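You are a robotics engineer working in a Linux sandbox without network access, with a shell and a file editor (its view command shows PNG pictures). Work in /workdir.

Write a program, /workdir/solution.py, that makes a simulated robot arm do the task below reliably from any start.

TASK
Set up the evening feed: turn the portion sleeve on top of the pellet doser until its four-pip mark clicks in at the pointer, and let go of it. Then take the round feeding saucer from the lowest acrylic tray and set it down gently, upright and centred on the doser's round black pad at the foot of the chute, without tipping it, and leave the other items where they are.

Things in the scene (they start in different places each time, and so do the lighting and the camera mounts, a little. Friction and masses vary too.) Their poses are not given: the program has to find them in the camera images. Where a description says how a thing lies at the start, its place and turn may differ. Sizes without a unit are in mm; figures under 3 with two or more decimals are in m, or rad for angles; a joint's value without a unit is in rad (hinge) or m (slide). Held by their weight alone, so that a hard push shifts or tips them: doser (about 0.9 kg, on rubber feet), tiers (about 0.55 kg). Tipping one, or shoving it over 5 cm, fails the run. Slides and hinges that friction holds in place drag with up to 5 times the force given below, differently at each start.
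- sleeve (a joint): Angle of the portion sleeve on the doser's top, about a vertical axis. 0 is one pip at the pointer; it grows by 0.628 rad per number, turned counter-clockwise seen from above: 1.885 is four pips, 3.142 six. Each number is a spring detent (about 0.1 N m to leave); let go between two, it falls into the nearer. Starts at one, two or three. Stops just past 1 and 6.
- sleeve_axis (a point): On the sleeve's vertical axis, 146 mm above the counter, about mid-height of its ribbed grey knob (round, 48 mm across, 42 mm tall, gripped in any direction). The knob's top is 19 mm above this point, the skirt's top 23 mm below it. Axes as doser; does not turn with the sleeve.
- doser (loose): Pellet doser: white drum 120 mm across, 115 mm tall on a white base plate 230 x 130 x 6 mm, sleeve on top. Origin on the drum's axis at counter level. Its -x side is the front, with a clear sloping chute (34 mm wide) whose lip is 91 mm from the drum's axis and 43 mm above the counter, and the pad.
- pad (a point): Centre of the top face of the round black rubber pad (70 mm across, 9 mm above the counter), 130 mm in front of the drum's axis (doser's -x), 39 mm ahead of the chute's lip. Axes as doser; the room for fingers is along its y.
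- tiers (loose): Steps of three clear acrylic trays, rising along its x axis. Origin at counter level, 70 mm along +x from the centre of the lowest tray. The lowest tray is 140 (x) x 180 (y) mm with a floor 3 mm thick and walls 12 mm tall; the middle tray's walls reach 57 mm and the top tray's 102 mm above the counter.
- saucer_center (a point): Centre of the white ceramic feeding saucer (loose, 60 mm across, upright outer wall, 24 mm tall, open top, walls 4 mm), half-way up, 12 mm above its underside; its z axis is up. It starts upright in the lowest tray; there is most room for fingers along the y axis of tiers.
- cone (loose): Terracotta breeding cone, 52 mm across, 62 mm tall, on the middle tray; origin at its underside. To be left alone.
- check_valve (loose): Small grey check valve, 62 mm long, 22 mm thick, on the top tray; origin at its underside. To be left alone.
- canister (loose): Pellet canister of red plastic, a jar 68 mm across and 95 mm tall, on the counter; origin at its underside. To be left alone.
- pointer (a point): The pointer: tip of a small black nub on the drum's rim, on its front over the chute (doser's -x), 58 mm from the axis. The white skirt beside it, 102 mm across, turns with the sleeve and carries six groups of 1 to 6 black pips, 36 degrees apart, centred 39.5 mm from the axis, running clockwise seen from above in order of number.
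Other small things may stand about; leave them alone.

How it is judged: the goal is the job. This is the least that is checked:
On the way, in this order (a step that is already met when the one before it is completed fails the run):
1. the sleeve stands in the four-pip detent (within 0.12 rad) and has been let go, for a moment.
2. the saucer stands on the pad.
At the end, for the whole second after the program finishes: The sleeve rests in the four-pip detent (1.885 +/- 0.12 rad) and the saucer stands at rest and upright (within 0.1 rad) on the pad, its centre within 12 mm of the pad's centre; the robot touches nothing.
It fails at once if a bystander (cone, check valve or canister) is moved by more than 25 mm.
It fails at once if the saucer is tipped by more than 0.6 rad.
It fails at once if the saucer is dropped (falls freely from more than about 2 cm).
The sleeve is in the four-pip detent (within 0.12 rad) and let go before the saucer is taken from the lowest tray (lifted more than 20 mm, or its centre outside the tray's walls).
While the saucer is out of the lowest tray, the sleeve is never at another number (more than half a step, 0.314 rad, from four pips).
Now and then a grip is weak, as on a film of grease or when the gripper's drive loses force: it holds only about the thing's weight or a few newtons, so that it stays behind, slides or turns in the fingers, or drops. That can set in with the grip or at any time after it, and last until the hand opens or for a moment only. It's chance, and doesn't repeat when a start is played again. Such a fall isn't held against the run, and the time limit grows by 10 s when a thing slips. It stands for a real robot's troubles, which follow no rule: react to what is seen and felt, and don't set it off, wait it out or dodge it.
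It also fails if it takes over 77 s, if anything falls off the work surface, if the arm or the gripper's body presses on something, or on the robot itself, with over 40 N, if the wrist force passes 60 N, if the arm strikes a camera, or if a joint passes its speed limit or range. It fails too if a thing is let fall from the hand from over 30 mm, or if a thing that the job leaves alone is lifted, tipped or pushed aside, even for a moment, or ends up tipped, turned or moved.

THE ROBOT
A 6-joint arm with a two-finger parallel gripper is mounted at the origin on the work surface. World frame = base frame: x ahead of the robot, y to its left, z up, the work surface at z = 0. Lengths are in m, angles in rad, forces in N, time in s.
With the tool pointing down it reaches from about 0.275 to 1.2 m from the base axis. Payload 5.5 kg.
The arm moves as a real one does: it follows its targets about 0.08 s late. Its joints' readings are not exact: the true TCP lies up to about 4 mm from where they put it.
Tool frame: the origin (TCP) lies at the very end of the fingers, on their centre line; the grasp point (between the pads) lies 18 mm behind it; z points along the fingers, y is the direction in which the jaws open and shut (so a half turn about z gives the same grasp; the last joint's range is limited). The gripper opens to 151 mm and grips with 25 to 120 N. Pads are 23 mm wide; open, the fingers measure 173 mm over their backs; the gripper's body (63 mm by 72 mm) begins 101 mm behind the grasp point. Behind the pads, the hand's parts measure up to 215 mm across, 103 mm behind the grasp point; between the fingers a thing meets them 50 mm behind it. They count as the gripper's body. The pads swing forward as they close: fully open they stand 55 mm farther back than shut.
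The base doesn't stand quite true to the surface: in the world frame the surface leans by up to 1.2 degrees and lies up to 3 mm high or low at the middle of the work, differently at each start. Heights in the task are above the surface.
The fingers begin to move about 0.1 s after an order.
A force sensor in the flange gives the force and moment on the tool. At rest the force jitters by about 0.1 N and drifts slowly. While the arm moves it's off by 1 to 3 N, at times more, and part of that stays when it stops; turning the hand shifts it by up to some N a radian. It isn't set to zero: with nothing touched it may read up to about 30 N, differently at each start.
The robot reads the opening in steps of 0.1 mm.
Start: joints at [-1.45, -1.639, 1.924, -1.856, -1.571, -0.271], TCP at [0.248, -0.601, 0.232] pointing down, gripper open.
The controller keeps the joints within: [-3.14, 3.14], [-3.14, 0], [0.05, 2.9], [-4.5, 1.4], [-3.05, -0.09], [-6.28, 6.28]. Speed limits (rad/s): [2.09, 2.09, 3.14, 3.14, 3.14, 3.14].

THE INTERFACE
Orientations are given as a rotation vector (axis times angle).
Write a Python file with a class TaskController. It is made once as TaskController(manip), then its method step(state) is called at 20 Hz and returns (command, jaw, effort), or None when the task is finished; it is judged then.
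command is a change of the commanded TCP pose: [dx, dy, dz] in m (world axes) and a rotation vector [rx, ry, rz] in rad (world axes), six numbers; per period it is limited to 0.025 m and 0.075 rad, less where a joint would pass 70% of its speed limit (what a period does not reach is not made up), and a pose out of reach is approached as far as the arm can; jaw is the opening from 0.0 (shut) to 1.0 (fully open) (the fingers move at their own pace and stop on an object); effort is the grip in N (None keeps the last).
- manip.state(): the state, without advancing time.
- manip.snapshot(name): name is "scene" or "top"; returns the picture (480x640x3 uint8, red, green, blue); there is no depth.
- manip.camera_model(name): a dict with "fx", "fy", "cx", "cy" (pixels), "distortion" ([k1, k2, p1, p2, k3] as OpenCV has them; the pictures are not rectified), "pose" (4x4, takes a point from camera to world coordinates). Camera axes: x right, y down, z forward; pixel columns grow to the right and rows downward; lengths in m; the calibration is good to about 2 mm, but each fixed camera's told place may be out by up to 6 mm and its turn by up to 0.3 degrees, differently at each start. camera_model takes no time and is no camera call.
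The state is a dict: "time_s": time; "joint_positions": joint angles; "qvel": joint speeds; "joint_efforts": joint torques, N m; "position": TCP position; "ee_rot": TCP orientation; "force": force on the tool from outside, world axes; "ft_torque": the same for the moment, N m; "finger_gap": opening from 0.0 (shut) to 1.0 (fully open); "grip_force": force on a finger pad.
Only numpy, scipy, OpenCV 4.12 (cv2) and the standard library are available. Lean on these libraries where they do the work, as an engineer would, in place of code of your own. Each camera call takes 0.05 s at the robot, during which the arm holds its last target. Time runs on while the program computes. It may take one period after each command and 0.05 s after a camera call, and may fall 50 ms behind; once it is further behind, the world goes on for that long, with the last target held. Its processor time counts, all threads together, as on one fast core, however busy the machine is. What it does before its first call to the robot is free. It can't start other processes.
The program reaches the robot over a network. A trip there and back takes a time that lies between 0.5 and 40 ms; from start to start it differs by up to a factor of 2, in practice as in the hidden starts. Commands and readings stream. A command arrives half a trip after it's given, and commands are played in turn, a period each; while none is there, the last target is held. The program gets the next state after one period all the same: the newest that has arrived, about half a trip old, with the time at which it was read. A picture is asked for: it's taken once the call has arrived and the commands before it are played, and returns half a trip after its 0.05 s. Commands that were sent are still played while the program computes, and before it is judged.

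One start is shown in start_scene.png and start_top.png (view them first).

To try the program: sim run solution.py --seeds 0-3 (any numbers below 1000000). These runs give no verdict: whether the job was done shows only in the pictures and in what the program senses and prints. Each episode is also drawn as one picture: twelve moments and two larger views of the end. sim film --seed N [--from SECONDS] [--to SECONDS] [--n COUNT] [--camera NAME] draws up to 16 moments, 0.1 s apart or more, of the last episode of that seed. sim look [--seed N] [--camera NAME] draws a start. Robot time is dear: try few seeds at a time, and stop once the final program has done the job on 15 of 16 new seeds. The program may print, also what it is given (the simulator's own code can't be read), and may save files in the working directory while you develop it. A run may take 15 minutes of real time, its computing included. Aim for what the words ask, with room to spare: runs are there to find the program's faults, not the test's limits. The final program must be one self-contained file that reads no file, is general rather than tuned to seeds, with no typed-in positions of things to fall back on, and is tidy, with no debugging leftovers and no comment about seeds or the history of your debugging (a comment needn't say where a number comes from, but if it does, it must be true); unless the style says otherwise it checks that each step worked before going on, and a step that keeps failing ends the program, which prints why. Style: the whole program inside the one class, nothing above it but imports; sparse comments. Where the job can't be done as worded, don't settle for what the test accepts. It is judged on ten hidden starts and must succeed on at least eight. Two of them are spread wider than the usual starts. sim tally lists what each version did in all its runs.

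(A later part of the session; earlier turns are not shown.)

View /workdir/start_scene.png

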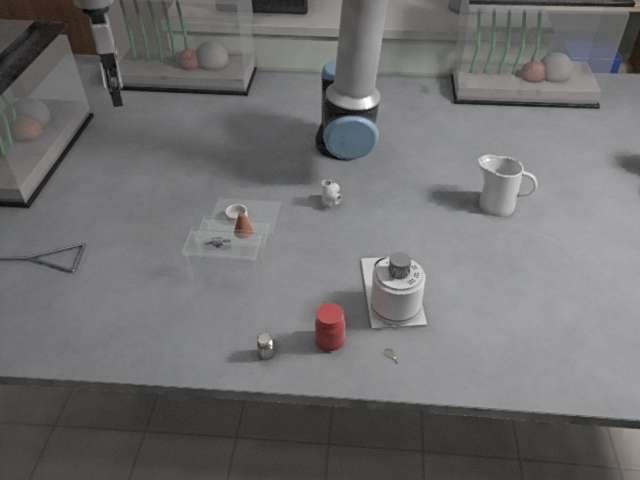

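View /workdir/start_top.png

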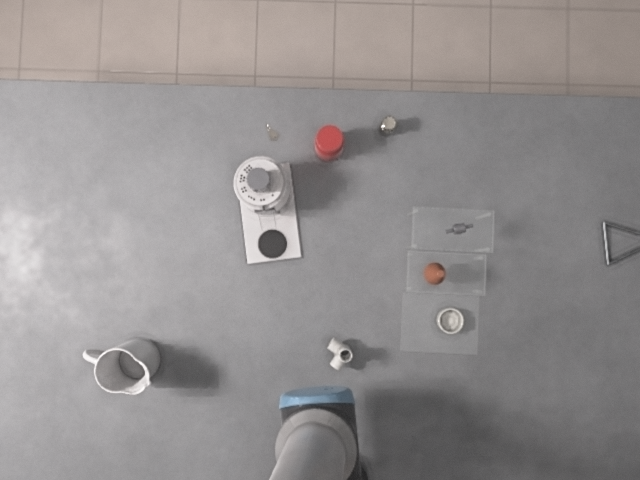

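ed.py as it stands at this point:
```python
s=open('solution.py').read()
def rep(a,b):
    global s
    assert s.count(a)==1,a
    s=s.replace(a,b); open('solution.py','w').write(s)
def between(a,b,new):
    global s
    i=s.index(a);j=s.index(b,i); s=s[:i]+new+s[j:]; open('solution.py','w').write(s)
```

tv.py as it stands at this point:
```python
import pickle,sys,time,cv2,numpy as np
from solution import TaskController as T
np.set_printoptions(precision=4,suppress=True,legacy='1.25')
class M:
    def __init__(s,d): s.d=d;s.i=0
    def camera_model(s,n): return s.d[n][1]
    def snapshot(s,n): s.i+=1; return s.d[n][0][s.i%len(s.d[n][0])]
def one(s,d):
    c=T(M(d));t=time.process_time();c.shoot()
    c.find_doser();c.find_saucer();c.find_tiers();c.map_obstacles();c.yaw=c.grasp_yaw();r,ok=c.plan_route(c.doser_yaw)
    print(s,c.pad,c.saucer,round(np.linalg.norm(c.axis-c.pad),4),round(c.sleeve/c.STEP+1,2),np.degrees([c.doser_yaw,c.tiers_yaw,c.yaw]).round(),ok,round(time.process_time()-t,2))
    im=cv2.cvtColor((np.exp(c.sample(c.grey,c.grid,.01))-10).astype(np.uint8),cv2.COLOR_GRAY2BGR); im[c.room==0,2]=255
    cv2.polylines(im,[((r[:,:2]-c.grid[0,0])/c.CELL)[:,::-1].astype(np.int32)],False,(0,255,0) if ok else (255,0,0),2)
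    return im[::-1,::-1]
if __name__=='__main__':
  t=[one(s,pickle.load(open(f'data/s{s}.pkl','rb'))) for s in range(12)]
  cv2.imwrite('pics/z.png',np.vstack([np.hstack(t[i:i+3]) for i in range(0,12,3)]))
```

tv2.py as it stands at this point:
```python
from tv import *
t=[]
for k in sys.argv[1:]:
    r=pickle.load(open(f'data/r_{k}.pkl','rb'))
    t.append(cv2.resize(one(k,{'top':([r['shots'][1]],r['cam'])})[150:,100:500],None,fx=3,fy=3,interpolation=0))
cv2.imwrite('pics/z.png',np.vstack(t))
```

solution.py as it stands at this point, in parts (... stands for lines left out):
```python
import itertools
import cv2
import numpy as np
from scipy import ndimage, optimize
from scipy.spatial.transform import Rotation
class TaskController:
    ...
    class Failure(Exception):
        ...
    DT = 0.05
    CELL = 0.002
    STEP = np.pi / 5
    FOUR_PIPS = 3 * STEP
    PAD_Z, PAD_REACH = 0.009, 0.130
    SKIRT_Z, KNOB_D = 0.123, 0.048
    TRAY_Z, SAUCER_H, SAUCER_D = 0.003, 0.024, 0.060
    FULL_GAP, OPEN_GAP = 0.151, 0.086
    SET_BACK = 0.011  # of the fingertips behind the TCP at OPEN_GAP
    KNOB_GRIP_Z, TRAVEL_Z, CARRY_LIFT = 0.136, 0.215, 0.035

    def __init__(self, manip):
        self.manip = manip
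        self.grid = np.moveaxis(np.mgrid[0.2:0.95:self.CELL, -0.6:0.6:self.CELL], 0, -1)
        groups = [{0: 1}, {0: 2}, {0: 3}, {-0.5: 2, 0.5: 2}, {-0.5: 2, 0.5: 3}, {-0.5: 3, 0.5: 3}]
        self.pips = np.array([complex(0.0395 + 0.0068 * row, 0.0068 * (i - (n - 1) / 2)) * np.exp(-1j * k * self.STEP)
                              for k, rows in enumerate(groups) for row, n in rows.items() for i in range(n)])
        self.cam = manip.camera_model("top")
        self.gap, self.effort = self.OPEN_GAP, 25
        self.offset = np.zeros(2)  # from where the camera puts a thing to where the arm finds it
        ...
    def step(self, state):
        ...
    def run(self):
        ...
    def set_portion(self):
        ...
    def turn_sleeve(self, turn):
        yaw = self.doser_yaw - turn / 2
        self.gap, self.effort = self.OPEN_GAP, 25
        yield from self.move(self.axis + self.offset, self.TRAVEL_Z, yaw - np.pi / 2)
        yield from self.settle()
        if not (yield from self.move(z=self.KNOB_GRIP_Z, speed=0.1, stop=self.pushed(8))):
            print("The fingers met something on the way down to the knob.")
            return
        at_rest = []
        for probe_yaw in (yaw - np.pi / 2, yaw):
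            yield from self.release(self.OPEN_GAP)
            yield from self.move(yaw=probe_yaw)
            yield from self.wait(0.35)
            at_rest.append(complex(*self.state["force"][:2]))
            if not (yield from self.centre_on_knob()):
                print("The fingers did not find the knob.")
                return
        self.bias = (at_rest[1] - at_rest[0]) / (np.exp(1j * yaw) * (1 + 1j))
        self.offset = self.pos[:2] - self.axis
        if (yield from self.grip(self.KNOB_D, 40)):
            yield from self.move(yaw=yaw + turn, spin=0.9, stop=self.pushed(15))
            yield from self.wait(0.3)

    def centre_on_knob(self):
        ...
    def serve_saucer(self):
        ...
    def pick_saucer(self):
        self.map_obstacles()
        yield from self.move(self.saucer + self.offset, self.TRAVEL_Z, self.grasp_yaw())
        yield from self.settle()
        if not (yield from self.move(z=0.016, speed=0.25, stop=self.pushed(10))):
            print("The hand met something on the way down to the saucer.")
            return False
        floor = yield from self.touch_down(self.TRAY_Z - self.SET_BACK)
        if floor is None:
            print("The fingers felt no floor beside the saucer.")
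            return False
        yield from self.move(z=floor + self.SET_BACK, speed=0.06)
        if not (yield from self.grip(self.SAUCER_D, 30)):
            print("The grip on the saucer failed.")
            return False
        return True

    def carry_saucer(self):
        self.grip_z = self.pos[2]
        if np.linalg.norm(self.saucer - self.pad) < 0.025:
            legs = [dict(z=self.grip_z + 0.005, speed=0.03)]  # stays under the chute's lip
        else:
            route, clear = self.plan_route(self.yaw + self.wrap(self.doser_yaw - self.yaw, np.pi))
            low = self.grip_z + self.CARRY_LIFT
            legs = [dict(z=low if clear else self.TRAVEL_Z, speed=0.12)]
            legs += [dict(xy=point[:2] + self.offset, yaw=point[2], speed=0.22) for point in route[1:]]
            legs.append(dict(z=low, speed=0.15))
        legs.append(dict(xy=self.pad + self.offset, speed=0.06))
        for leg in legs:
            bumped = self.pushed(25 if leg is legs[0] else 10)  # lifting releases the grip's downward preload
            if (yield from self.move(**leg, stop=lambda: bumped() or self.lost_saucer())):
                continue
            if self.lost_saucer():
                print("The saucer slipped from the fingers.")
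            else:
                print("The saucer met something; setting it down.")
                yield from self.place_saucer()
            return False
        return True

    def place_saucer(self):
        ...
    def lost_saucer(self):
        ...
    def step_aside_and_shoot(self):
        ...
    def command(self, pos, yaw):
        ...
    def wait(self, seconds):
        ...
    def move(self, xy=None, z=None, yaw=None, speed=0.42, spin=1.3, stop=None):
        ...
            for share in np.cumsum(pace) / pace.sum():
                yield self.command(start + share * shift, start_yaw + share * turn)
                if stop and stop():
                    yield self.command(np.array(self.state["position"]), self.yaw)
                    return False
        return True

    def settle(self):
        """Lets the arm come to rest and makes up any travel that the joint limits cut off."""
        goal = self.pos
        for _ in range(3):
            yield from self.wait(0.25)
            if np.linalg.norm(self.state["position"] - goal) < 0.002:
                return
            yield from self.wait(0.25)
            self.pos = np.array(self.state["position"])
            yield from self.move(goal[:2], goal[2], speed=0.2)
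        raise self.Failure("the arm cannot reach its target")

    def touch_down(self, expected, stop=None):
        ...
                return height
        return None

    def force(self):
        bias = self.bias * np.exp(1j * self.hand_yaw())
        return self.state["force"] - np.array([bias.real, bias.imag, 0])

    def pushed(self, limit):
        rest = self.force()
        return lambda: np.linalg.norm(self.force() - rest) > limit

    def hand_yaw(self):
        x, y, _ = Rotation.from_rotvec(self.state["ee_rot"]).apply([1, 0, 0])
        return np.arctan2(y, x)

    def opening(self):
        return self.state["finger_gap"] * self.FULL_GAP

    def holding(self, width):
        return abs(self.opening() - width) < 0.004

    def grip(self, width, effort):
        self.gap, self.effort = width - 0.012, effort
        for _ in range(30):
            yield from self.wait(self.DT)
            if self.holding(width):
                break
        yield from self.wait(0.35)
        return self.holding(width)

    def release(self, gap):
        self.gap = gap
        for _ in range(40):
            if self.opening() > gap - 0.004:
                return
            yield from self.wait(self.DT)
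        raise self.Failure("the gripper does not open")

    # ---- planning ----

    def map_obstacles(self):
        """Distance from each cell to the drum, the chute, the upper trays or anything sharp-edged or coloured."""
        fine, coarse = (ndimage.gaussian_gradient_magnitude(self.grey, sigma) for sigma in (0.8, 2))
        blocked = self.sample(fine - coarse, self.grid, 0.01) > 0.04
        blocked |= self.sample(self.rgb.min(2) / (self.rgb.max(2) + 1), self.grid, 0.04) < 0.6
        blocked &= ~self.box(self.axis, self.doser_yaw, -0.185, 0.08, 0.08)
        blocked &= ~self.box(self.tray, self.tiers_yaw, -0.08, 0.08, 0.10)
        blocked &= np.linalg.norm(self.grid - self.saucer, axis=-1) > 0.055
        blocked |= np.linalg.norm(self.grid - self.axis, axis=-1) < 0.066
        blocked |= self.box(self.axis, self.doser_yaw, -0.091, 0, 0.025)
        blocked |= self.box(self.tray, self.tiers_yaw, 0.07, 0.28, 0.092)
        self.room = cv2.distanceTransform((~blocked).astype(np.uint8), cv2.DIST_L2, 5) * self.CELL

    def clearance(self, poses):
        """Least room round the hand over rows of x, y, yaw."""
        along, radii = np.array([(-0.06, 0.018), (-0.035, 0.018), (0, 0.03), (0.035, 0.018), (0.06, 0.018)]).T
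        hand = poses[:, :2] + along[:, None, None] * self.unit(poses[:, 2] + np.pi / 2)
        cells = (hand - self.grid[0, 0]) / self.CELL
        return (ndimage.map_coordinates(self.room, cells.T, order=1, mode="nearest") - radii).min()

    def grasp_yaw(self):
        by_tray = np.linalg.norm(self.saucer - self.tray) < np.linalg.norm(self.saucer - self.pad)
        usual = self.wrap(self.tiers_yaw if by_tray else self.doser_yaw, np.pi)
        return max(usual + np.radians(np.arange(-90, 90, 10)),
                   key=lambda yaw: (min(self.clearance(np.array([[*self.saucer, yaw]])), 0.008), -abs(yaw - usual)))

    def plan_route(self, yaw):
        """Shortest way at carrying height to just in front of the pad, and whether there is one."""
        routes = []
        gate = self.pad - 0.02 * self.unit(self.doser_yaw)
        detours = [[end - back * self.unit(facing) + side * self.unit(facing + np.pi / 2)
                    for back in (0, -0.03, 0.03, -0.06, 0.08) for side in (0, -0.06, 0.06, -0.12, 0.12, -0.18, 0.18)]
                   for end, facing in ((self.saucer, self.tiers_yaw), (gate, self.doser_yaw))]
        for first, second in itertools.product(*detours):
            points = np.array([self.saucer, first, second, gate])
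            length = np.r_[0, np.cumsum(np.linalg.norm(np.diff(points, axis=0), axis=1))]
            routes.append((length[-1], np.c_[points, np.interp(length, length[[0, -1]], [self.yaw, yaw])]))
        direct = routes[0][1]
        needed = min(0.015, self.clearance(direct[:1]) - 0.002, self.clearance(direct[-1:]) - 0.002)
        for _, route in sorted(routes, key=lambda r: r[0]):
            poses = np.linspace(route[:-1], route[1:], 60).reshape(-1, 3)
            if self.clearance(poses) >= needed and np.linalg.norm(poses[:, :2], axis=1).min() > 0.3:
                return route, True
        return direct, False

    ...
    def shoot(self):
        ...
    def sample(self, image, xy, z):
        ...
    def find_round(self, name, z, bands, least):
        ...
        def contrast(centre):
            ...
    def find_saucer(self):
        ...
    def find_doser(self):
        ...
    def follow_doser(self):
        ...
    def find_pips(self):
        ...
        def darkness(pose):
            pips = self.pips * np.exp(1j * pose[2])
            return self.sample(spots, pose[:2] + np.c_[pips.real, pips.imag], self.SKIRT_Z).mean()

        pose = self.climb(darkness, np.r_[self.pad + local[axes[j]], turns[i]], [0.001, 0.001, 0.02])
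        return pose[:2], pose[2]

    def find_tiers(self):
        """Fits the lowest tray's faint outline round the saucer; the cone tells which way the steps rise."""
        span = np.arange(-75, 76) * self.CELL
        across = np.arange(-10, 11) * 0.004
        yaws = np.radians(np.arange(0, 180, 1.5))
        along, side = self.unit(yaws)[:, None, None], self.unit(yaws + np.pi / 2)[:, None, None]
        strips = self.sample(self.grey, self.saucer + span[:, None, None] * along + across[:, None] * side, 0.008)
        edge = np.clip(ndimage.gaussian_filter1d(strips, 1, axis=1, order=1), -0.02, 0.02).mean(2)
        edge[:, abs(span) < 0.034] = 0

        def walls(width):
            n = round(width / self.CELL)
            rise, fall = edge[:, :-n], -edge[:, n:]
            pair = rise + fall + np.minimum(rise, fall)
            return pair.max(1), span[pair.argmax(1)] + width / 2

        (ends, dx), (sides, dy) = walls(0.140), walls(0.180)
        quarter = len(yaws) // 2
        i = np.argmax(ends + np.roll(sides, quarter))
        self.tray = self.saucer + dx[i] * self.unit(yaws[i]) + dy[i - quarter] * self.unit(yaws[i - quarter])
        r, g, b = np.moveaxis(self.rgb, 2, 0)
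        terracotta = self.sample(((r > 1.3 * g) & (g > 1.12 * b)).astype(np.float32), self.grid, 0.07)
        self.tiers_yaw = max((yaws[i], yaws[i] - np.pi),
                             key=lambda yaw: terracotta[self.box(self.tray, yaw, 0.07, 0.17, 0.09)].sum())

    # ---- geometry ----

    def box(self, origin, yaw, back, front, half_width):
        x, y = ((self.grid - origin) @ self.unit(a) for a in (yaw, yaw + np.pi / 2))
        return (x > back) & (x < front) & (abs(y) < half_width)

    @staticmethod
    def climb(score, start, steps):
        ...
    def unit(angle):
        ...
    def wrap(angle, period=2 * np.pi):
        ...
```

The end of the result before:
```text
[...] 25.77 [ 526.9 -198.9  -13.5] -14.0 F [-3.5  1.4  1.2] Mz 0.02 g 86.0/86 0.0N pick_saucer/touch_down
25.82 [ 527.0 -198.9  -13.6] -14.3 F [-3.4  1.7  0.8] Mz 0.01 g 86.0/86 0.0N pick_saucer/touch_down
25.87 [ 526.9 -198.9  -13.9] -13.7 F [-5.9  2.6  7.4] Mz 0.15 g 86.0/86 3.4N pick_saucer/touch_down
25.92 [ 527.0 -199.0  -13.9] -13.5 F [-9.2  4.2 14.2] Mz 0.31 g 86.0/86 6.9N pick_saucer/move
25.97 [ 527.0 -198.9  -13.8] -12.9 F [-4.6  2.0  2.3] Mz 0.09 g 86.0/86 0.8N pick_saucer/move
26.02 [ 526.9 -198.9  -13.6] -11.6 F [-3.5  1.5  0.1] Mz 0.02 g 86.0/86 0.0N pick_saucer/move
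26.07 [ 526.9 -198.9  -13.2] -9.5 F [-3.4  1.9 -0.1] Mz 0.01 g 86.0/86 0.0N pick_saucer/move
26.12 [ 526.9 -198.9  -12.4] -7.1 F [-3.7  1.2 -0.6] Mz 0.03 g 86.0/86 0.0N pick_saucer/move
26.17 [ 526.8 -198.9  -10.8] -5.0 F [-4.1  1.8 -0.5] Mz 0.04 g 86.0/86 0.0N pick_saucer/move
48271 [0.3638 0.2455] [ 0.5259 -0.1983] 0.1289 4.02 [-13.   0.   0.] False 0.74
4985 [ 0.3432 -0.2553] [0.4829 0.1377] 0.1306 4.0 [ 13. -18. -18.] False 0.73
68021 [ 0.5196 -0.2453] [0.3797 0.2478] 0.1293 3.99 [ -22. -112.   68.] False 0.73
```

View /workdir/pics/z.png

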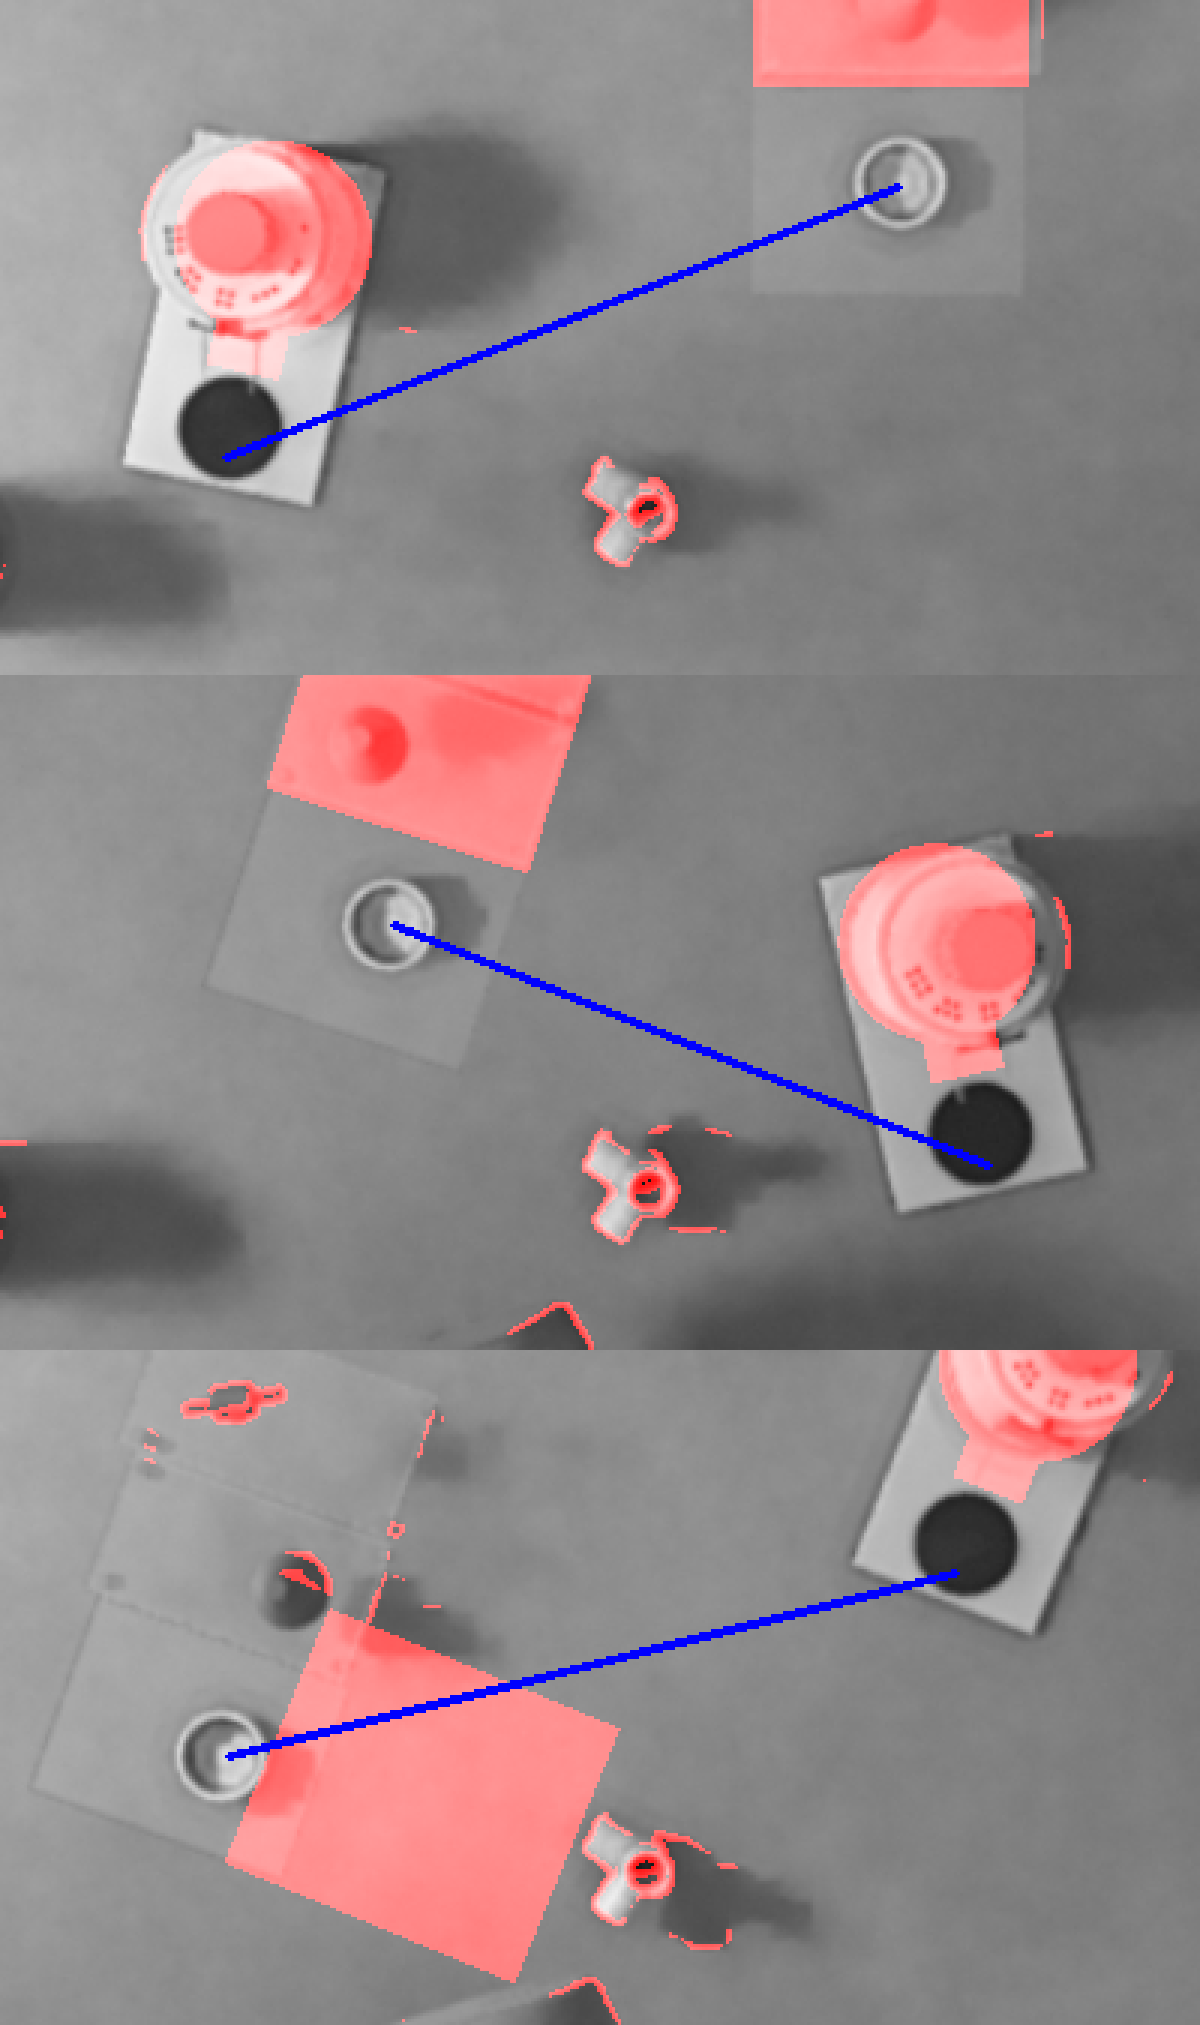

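```bash
cd /workdir; python3 - <<'E'
from ed import *
between("    def find_tiers","    # ---- geometry",'''    def find_cone(self):
        r, g, b = np.moveaxis(self.rgb, 2, 0)
        terracotta = self.sample(((r > 1.3 * g) & (g - b > 0.14 * (r - b))).astype(np.float32), self.grid, 0.06)
        share = cv2.GaussianBlur(terracotta, (0, 0), 8) * (np.linalg.norm(self.grid - self.saucer, axis=-1) < 0.2)
        if share.max() < 0.2:
            raise self.Failure("the cone on the tiers is not to be seen")
        return self.grid[np.unravel_index(share.argmax(), share.shape)]

    def find_tiers(self):
        """Fits the trays' faint outlines, which lead from the saucer roughly towards the cone."""
        yaws = np.arctan2(*(self.find_cone() - self.saucer)[::-1]) + np.radians(np.arange(-46, 47))
        ahead, left = self.unit(yaws), self.unit(yaws + np.pi / 2)

        def walls(normal, tangent, width, play, stretches):
            n = round(width / self.CELL)
            span = np.arange(-width / 2 - play, width / 2 + play, self.CELL)
            line = self.saucer + span[:, None, None] * normal[:, None, None]
            strips = np.dstack([self.sample(self.grey, line + np.arange(a, b, 0.005)[:, None] * tangent[:, None, None], z)
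                                for a, b, z in stretches])
            edge = np.clip(ndimage.gaussian_filter1d(strips, 1, axis=1, order=1), -0.012, 0.012).mean(2)
            pair = edge[:, :-n] - edge[:, n:]
            return pair.max(1), span[pair.argmax(1)] + width / 2

        ends, dx = walls(ahead, left, 0.14, 0.036, [(-0.05, 0.05, 0.008)])
        sides, dy = walls(left, ahead, 0.18, 0.056, [(-0.05, 0.05, 0.008), (0.085, 0.155, 0.053), (0.185, 0.255, 0.098)])
        i = np.argmax(ends + 2 * sides)
        self.tray, self.tiers_yaw = self.saucer + dx[i] * ahead[i] + dy[i] * left[i], yaws[i]

''')
between("    def map_obstacles","    def plan_route",'''    def map_obstacles(self):
        """Maps the room round tall things, which the hand must avoid, and round ledges, which fingertips must."""
        fine, coarse = (ndimage.gaussian_gradient_magnitude(self.grey, sigma) for sigma in (0.8, 2))
        level = self.rgb.mean(2).astype(np.uint8)
        bright = cv2.dilate(level, np.ones((5, 5))) > 1.15 * cv2.medianBlur(level, 71)
        coloured = self.rgb.min(2) < 0.6 * self.rgb.max(2)
        things = coloured | (fine - coarse > np.where(bright, 0.04, 0.075))  # shadows have soft edges
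        tall = self.sample(things.astype(np.float32), self.grid, 0.02) > 0.4
        tall &= ~self.box(self.axis, self.doser_yaw, -0.185, 0.08, 0.08)
        tall &= ~self.box(self.tray, self.tiers_yaw, -0.08, 0.08, 0.10)
        tall &= np.linalg.norm(self.grid - self.saucer, axis=-1) > 0.055
        tall |= np.linalg.norm(self.grid - self.axis, axis=-1) < 0.066
        tall |= self.box(self.axis, self.doser_yaw, -0.091, 0, 0.025)
        tall |= self.box(self.tray, self.tiers_yaw, 0.07, 0.28, 0.092)
        ledges = self.box(self.tray, self.tiers_yaw, -0.071, 0.071, 0.091)
        ledges &= ~self.box(self.tray, self.tiers_yaw, -0.067, 0.067, 0.087)
        self.room, self.floor_room = (cv2.distanceTransform((~blocked).astype(np.uint8), cv2.DIST_L2, 5) * self.CELL
                                      for blocked in (tall, ledges))

    def clearance(self, poses, fingertips=False):
        """Least room round the hand, or round its open fingertips, over rows of x, y, yaw."""
        room, discs = (self.floor_room, self.TIP_DISCS) if fingertips else (self.room, self.HAND_DISCS)
        along, radii = np.array(discs).T
        centres = poses[:, :2] + along[:, None, None] * self.unit(poses[:, 2] + np.pi / 2)
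        cells = (centres - self.grid[0, 0]) / self.CELL
        return (ndimage.map_coordinates(room, cells.T, order=1, mode="nearest") - radii).min()

    def grasp_yaw(self):
        by_tray = np.linalg.norm(self.saucer - self.tray) < np.linalg.norm(self.saucer - self.pad)
        usual = self.wrap(self.tiers_yaw if by_tray else self.doser_yaw, np.pi)

        def merit(yaw):
            pose = np.array([[*self.saucer, yaw]])
            return min(self.clearance(pose), 0.005), min(self.clearance(pose, True), 0), -abs(yaw - usual)

        return max(usual + np.radians(np.arange(-90, 90, 10)), key=merit)

''')
rep('''    KNOB_GRIP_Z, TRAVEL_Z, CARRY_LIFT = 0.136, 0.215, 0.035
''','''    KNOB_GRIP_Z, TRAVEL_Z, CARRY_LIFT = 0.136, 0.215, 0.035
    # Outlines seen from above, as (place along the jaws' axis, radius).
    HAND_DISCS = [(-0.06, 0.018), (-0.035, 0.018), (0, 0.03), (0.035, 0.018), (0.06, 0.018)]
    TIP_DISCS = [(-0.042, 0.014), (0.042, 0.014)]
''')
rep("needed = min(0.015,","needed = min(0.013,")
between("    def move(","    def settle",'''    def move(self, xy=None, z=None, yaw=None, speed=0.42, spin=1.3, guard=np.inf, stop=None):
        """Straight move with eased ends; False if a force over guard, or stop(), cut it short."""
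        start, start_yaw, rest = self.pos, self.yaw, self.force()
        shift = np.r_[start[:2] if xy is None else xy, start[2] if z is None else z] - start
        turn = 0 if yaw is None else yaw - start_yaw
        ticks = int(np.ceil(max(np.linalg.norm(shift) / speed, abs(turn) / spin) / self.DT - 1e-6))
        if ticks:
            pace = np.convolve(np.ones(ticks), np.hanning(min(ticks + 4, 10))[1:-1])
            for share in np.cumsum(pace) / pace.sum():
                yield self.command(start + share * shift, start_yaw + share * turn)
                if stop and stop():
                    return False
                if np.linalg.norm(self.force() - rest) > guard:
                    for pos in np.linspace(self.pos, self.state["position"], 3)[1:]:
                        yield self.command(pos, self.yaw)
                    return False
        return True

''')
between("    def pushed","    def hand_yaw","")
rep("stop=self.pushed(8)","guard=8");rep("stop=self.pushed(15)","guard=20");rep("stop=self.pushed(10)","guard=10")
rep("bumped = self.pushed(25 if leg is legs[0] else 10)","guard = 25 if leg is legs[0] else 10")
rep("stop=lambda: bumped() or self.lost_saucer()","guard=guard, stop=self.lost_saucer")
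between("    def holding","    def release",'''    def holding(self, width):
        return -0.005 < self.opening() - width < 0.006

    def grip(self, width, effort):
        """Closes on a thing of the given width, and takes hold afresh if the grip feels weak."""
        for _ in range(3):
            self.gap, self.effort = width - 0.012, effort
            yield from self.wait(0.6)
            if not self.holding(width):
                return False
            if self.state["grip_force"] > effort / 2:
                return True
            print("The grip is weak.")
            yield from self.release(width + 0.022)
        return False

''')
E
python3 - <<'E'
import pickle,numpy as np
L=pickle.load(open('data/r_68021.pkl','rb'))['log']
print('seed 11 pick yaw',[np.degrees(l[2]) for l in L if 'pick_saucer/grip' in l[4]][0])
E
python3 tv.py; python3 tv2.py 48271 4985 68021 27789 88542 92404
for s in $(seq 100 159); do p=$(sim look --seed $s --camera top | cut -d' ' -f2); mv $p data/look_$s.png; done
cat > tv3.py <<'E'
from tv import *
cam=pickle.load(open('data/s2.pkl','rb'))['top'][1]
t=[]
for s in range(100,160):
    try: t.append(cv2.resize(one(s,{'top':([cv2.imread(f'data/look_{s}.png')[...,::-1]],cam)})[:,50:550],(333,250),interpolation=3))
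    except T.Failure as e: print(s,'FAIL',e); t.append(cv2.resize(cv2.imread(f'data/look_{s}.png'),(333,250)))
cv2.imwrite('pics/z.png',np.vstack([np.hstack(t[i:i+6]) for i in range(0,60,6)]))
E
python3 tv3.py
```

View /workdir/pics/z.png

```text
seed 11 pick yaw -19.500000000000007
0 [ 0.4289 -0.1936] [0.5797 0.2918] 0.1309 2.01 [-23.   4.   4.] True 0.62
1 [0.4689 0.2496] [ 0.6055 -0.1756] 0.1317 2.69 [ 20. -17. -17.] True 0.65
2 [ 0.4876 -0.1127] [0.4368 0.1586] 0.1298 3.03 [-19.  -1.  -1.] True 0.62
3 [0.4572 0.3108] [ 0.5415 -0.2518] 0.1276 2.34 [  4. -31. -31.] True 0.56
4 [ 0.4818 -0.2489] [0.4458 0.1974] 0.1311 2.0 [-19.  -3.  -3.] True 0.57
5 [0.4173 0.2248] [ 0.4492 -0.0995] 0.1305 3.03 [-11. -38. -38.] True 0.53
6 [ 0.4326 -0.1335] [0.5336 0.2524] 0.1323 2.01 [ -5. -12. -12.] True 0.59
7 [0.3637 0.2455] [ 0.5259 -0.1983] 0.1292 2.03 [-13.  -1.  -1.] True 0.56
8 [ 0.3427 -0.2553] [0.4829 0.1377] 0.1308 1.41 [ 13. -19. -19.] True 0.52
9 [0.4731 0.298 ] [ 0.4453 -0.297 ] 0.1313 2.99 [13. 13. 13.] True 0.52
10 [ 0.4068 -0.2955] [0.5518 0.1098] 0.1323 2.02 [-17.  -9.  -9.] True 0.52
11 [ 0.5196 -0.2455] [0.3797 0.2478] 0.1294 2.36 [-21. -20. -20.] True 0.56
48271 [0.3638 0.2455] [ 0.5259 -0.1983] 0.1289 4.02 [-13.  -1.  -1.] True 0.57
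4985 [ 0.3432 -0.2553] [0.4829 0.1377] 0.1306 4.0 [ 13. -19. -19.] False 0.68
68021 [ 0.5196 -0.2453] [0.3797 0.2478] 0.1293 3.99 [-22. -20. -20.] True 0.59
27789 [0.5107 0.1711] [ 0.4217 -0.1185] 0.128 3.98 [-15.  -1.  -1.] True 0.56
88542 [0.4347 0.1767] [ 0.56   -0.1433] 0.1315 4.0 [-11. -10. -10.] True 0.55
92404 [0.525  0.1155] [ 0.603  -0.1312] 0.1296 3.99 [17. 10. 10.] True 0.58
100 [ 0.4455 -0.1345] [0.4605 0.2971] 0.1281 2.99 [-19.   3.   3.] True 0.59
101 [0.5137 0.1966] [ 0.5811 -0.2896] 0.1297 2.93 [ 7. 14. 14.] True 0.6
102 [ 0.554  -0.2416] [0.5431 0.1658] 0.1291 2.33 [-7. 27. 27.] True 0.66
103 [0.4524 0.1479] [ 0.4158 -0.2089] 0.1284 1.95 [20. -3. -3.] True 0.62
104 [ 0.4884 -0.1663] [0.4845 0.1733] 0.1287 2.01 [-17.   4.   4.] True 0.67
105 [ 0.4982 -0.2172] [0.5434 0.1196] 0.1335 1.49 [1. 6. 6.] True 0.63
106 [0.4183 0.1361] [ 0.4977 -0.297 ] 0.1283 0.95 [2. 9. 9.] True 0.65
107 [ 0.4108 -0.3548] [0.5463 0.1084] 0.1275 2.99 [12.  8.  8.] True 0.63
108 [ 0.4302 -0.3121] [0.4362 0.2529] 0.1328 2.98 [-7. 15. 15.] True 0.63
109 [0.4782 0.2048] [ 0.6072 -0.221 ] 0.1301 1.0 [ -8. -16. -16.] True 0.59
110 [0.4045 0.1838] [ 0.4475 -0.2074] 0.1301 2.4 [2. 4. 4.] True 0.56
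111 [ 0.5008 -0.34  ] [0.5119 0.292 ] 0.1268 3.01 [ 9. 11. 11.] True 0.59
112 [ 0.4266 -0.2793] [0.5075 0.2445] 0.13 0.99 [-22.  -1.  -1.] True 0.61
113 [ 0.5434 -0.216 ] [0.5722 0.2605] 0.1304 0.96 [  7. -14. -14.] True 0.65
114 [0.5394 0.1645] [ 0.6264 -0.1394] 0.1299 1.6 [11. -7. -7.] True 0.61
115 [0.4096 0.1965] [ 0.4784 -0.1495] 0.1314 0.96 [18. -8. -8.] True 0.59
116 [ 0.5311 -0.2573] [0.4775 0.3189] 0.1294 0.99 [24. 24. 24.] True 0.61
117 [ 0.4274 -0.2007] [0.5819 0.2129] 0.1312 2.0 [ -5. -28. -28.] True 0.67
118 [0.4491 0.268 ] [ 0.6231 -0.3194] 0.1268 1.56 [-9. 24. 24.] True 0.61
119 [ 0.537  -0.1793] [0.6516 0.1445] 0.1297 2.63 [-14. -36. -36.] True 0.56
120 [ 0.5398 -0.3231] [0.4824 0.1359] 0.1281 2.42 [8. 9. 9.] True 0.59
121 [ 0.4626 -0.3686] [0.4409 0.2726] 0.1312 2.5 [ 6. -6. -6.] True 0.55
122 [ 0.4739 -0.2806] [0.5194 0.2115] 0.1276 2.97 [-11. -19. -19.] True 0.56
123 [0.3693 0.3584] [ 0.5827 -0.2113] 0.1264 0.99 [-13.  19.  19.] True 0.53
124 [0.5087 0.1341] [ 0.6319 -0.3079] 0.1292 1.92 [15. 23. 23.] True 0.51
125 [ 0.5649 -0.1807] [0.5062 0.291 ] 0.1302 1.0 [-12.  36.  36.] True 0.73
126 [ 0.527  -0.2196] [0.4443 0.2076] 0.1282 1.98 [24. 19. 19.] True 0.55
127 [ 0.4334 -0.2223] [0.5052 0.2403] 0.1289 2.66 [ 19. -11. -41.] True 0.62
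128 [0.3275 0.3224] [ 0.534  -0.1673] 0.1225 1.02 [-3. 33. 33.] True 0.77
129 [0.4123 0.0587] [ 0.4229 -0.2885] 0.1287 2.96 [ 22. -14. -14.] True 0.75
130 [0.4045 0.1731] [ 0.4659 -0.3708] 0.129 1.38 [-4. 13. 13.] True 0.59
131 [ 0.5333 -0.1593] [0.5811 0.1613] 0.1289 1.95 [-15.  -1.  -1.] True 0.58
132 [0.4504 0.1494] [ 0.4052 -0.1516] 0.1325 1.98 [20. 41. 41.] True 0.46
133 [ 0.459  -0.3225] [0.4031 0.1865] 0.1315 2.95 [ 7. 44. 44.] True 0.54
134 [0.3683 0.21  ] [ 0.5789 -0.1551] 0.1285 1.99 [15. -4. -4.] True 0.52
135 [ 0.3672 -0.3058] [0.4704 0.2485] 0.1323 2.64 [24. 13. 13.] True 0.54
136 [ 0.4226 -0.2323] [0.5752 0.2505] 0.1256 1.58 [-5. -3. -3.] True 0.52
137 [ 0.464  -0.3436] [0.4493 0.1963] 0.1274 2.97 [ 8. -4. -4.] True 0.57
138 [ 0.4899 -0.1636] [0.4673 0.2263] 0.1285 2.99 [ 23. -24. -24.] True 0.58
139 [ 0.4979 -0.2992] [0.4518 0.2265] 0.1273 3.02 [-21. -10. -10.] True 0.59
140 [ 0.514  -0.1726] [0.4755 0.1848] 0.1299 2.04 [-13.   9.   9.] True 0.56
141 [0.3443 0.2458] [ 0.5755 -0.3293] 0.1279 2.57 [-12.  -6.  -6.] True 0.64
142 [0.415  0.3105] [ 0.5209 -0.1751] 0.1284 2.92 [ 25. -19. -19.] True 0.64
143 [ 0.4083 -0.2283] [0.5087 0.1867] 0.1287 1.98 [10.  3.  3.] True 0.63
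144 [0.5346 0.1568] [ 0.4688 -0.3263] 0.1303 2.58 [-17.  20.  20.] True 0.63
145 [ 0.3528 -0.2502] [0.5192 0.2791] 0.1348 2.98 [-10.  32.  32.] True 0.68
146 [ 0.5444 -0.2357] [0.5114 0.1131] 0.1325 1.7 [-7. -8. -8.] True 0.64
147 [0.4136 0.0661] [ 0.4256 -0.2655] 0.1283 1.99 [  5. -15. -15.] True 0.57
148 [0.5213 0.1166] [ 0.4687 -0.2445] 0.1303 1.96 [11.  6.  6.] True 0.63
149 [ 0.4906 -0.3372] [0.5331 0.1234] 0.1305 2.98 [11. -9. -9.] True 0.61
150 [ 0.4387 -0.1447] [0.4721 0.264 ] 0.1297 2.99 [-8.  7.  7.] True 0.59
151 [0.5093 0.3013] [ 0.5835 -0.1639] 0.1269 1.63 [8. 5. 5.] True 0.55
152 [0.5479 0.1222] [ 0.4914 -0.3771] 0.128 2.96 [ 5. -9. -9.] True 0.56
153 [ 0.4527 -0.3698] [0.5676 0.1708] 0.1263 2.01 [16.  9.  9.] True 0.66
154 [ 0.4495 -0.1803] [0.5567 0.1899] 0.1322 2.03 [-14.  32.  32.] True 0.54
155 [ 0.3837 -0.2943] [0.4898 0.2045] 0.131 2.01 [ 7. -3. -3.] True 0.61
156 [0.3504 0.2327] [ 0.5446 -0.415 ] 0.1281 2.98 [-16.  -1.  -1.] True 0.6
157 [0.4152 0.3349] [ 0.4333 -0.1367] 0.131 2.01 [-14.  20.  20.] True 0.64
158 [0.5116 0.1795] [ 0.5697 -0.1548] 0.1331 1.44 [ 7. 38. 38.] True 0.6
159 [0.489 0.257] [ 0.5315 -0.3557] 0.1271 1.94 [-7. -0. -0.] True 0.6
```

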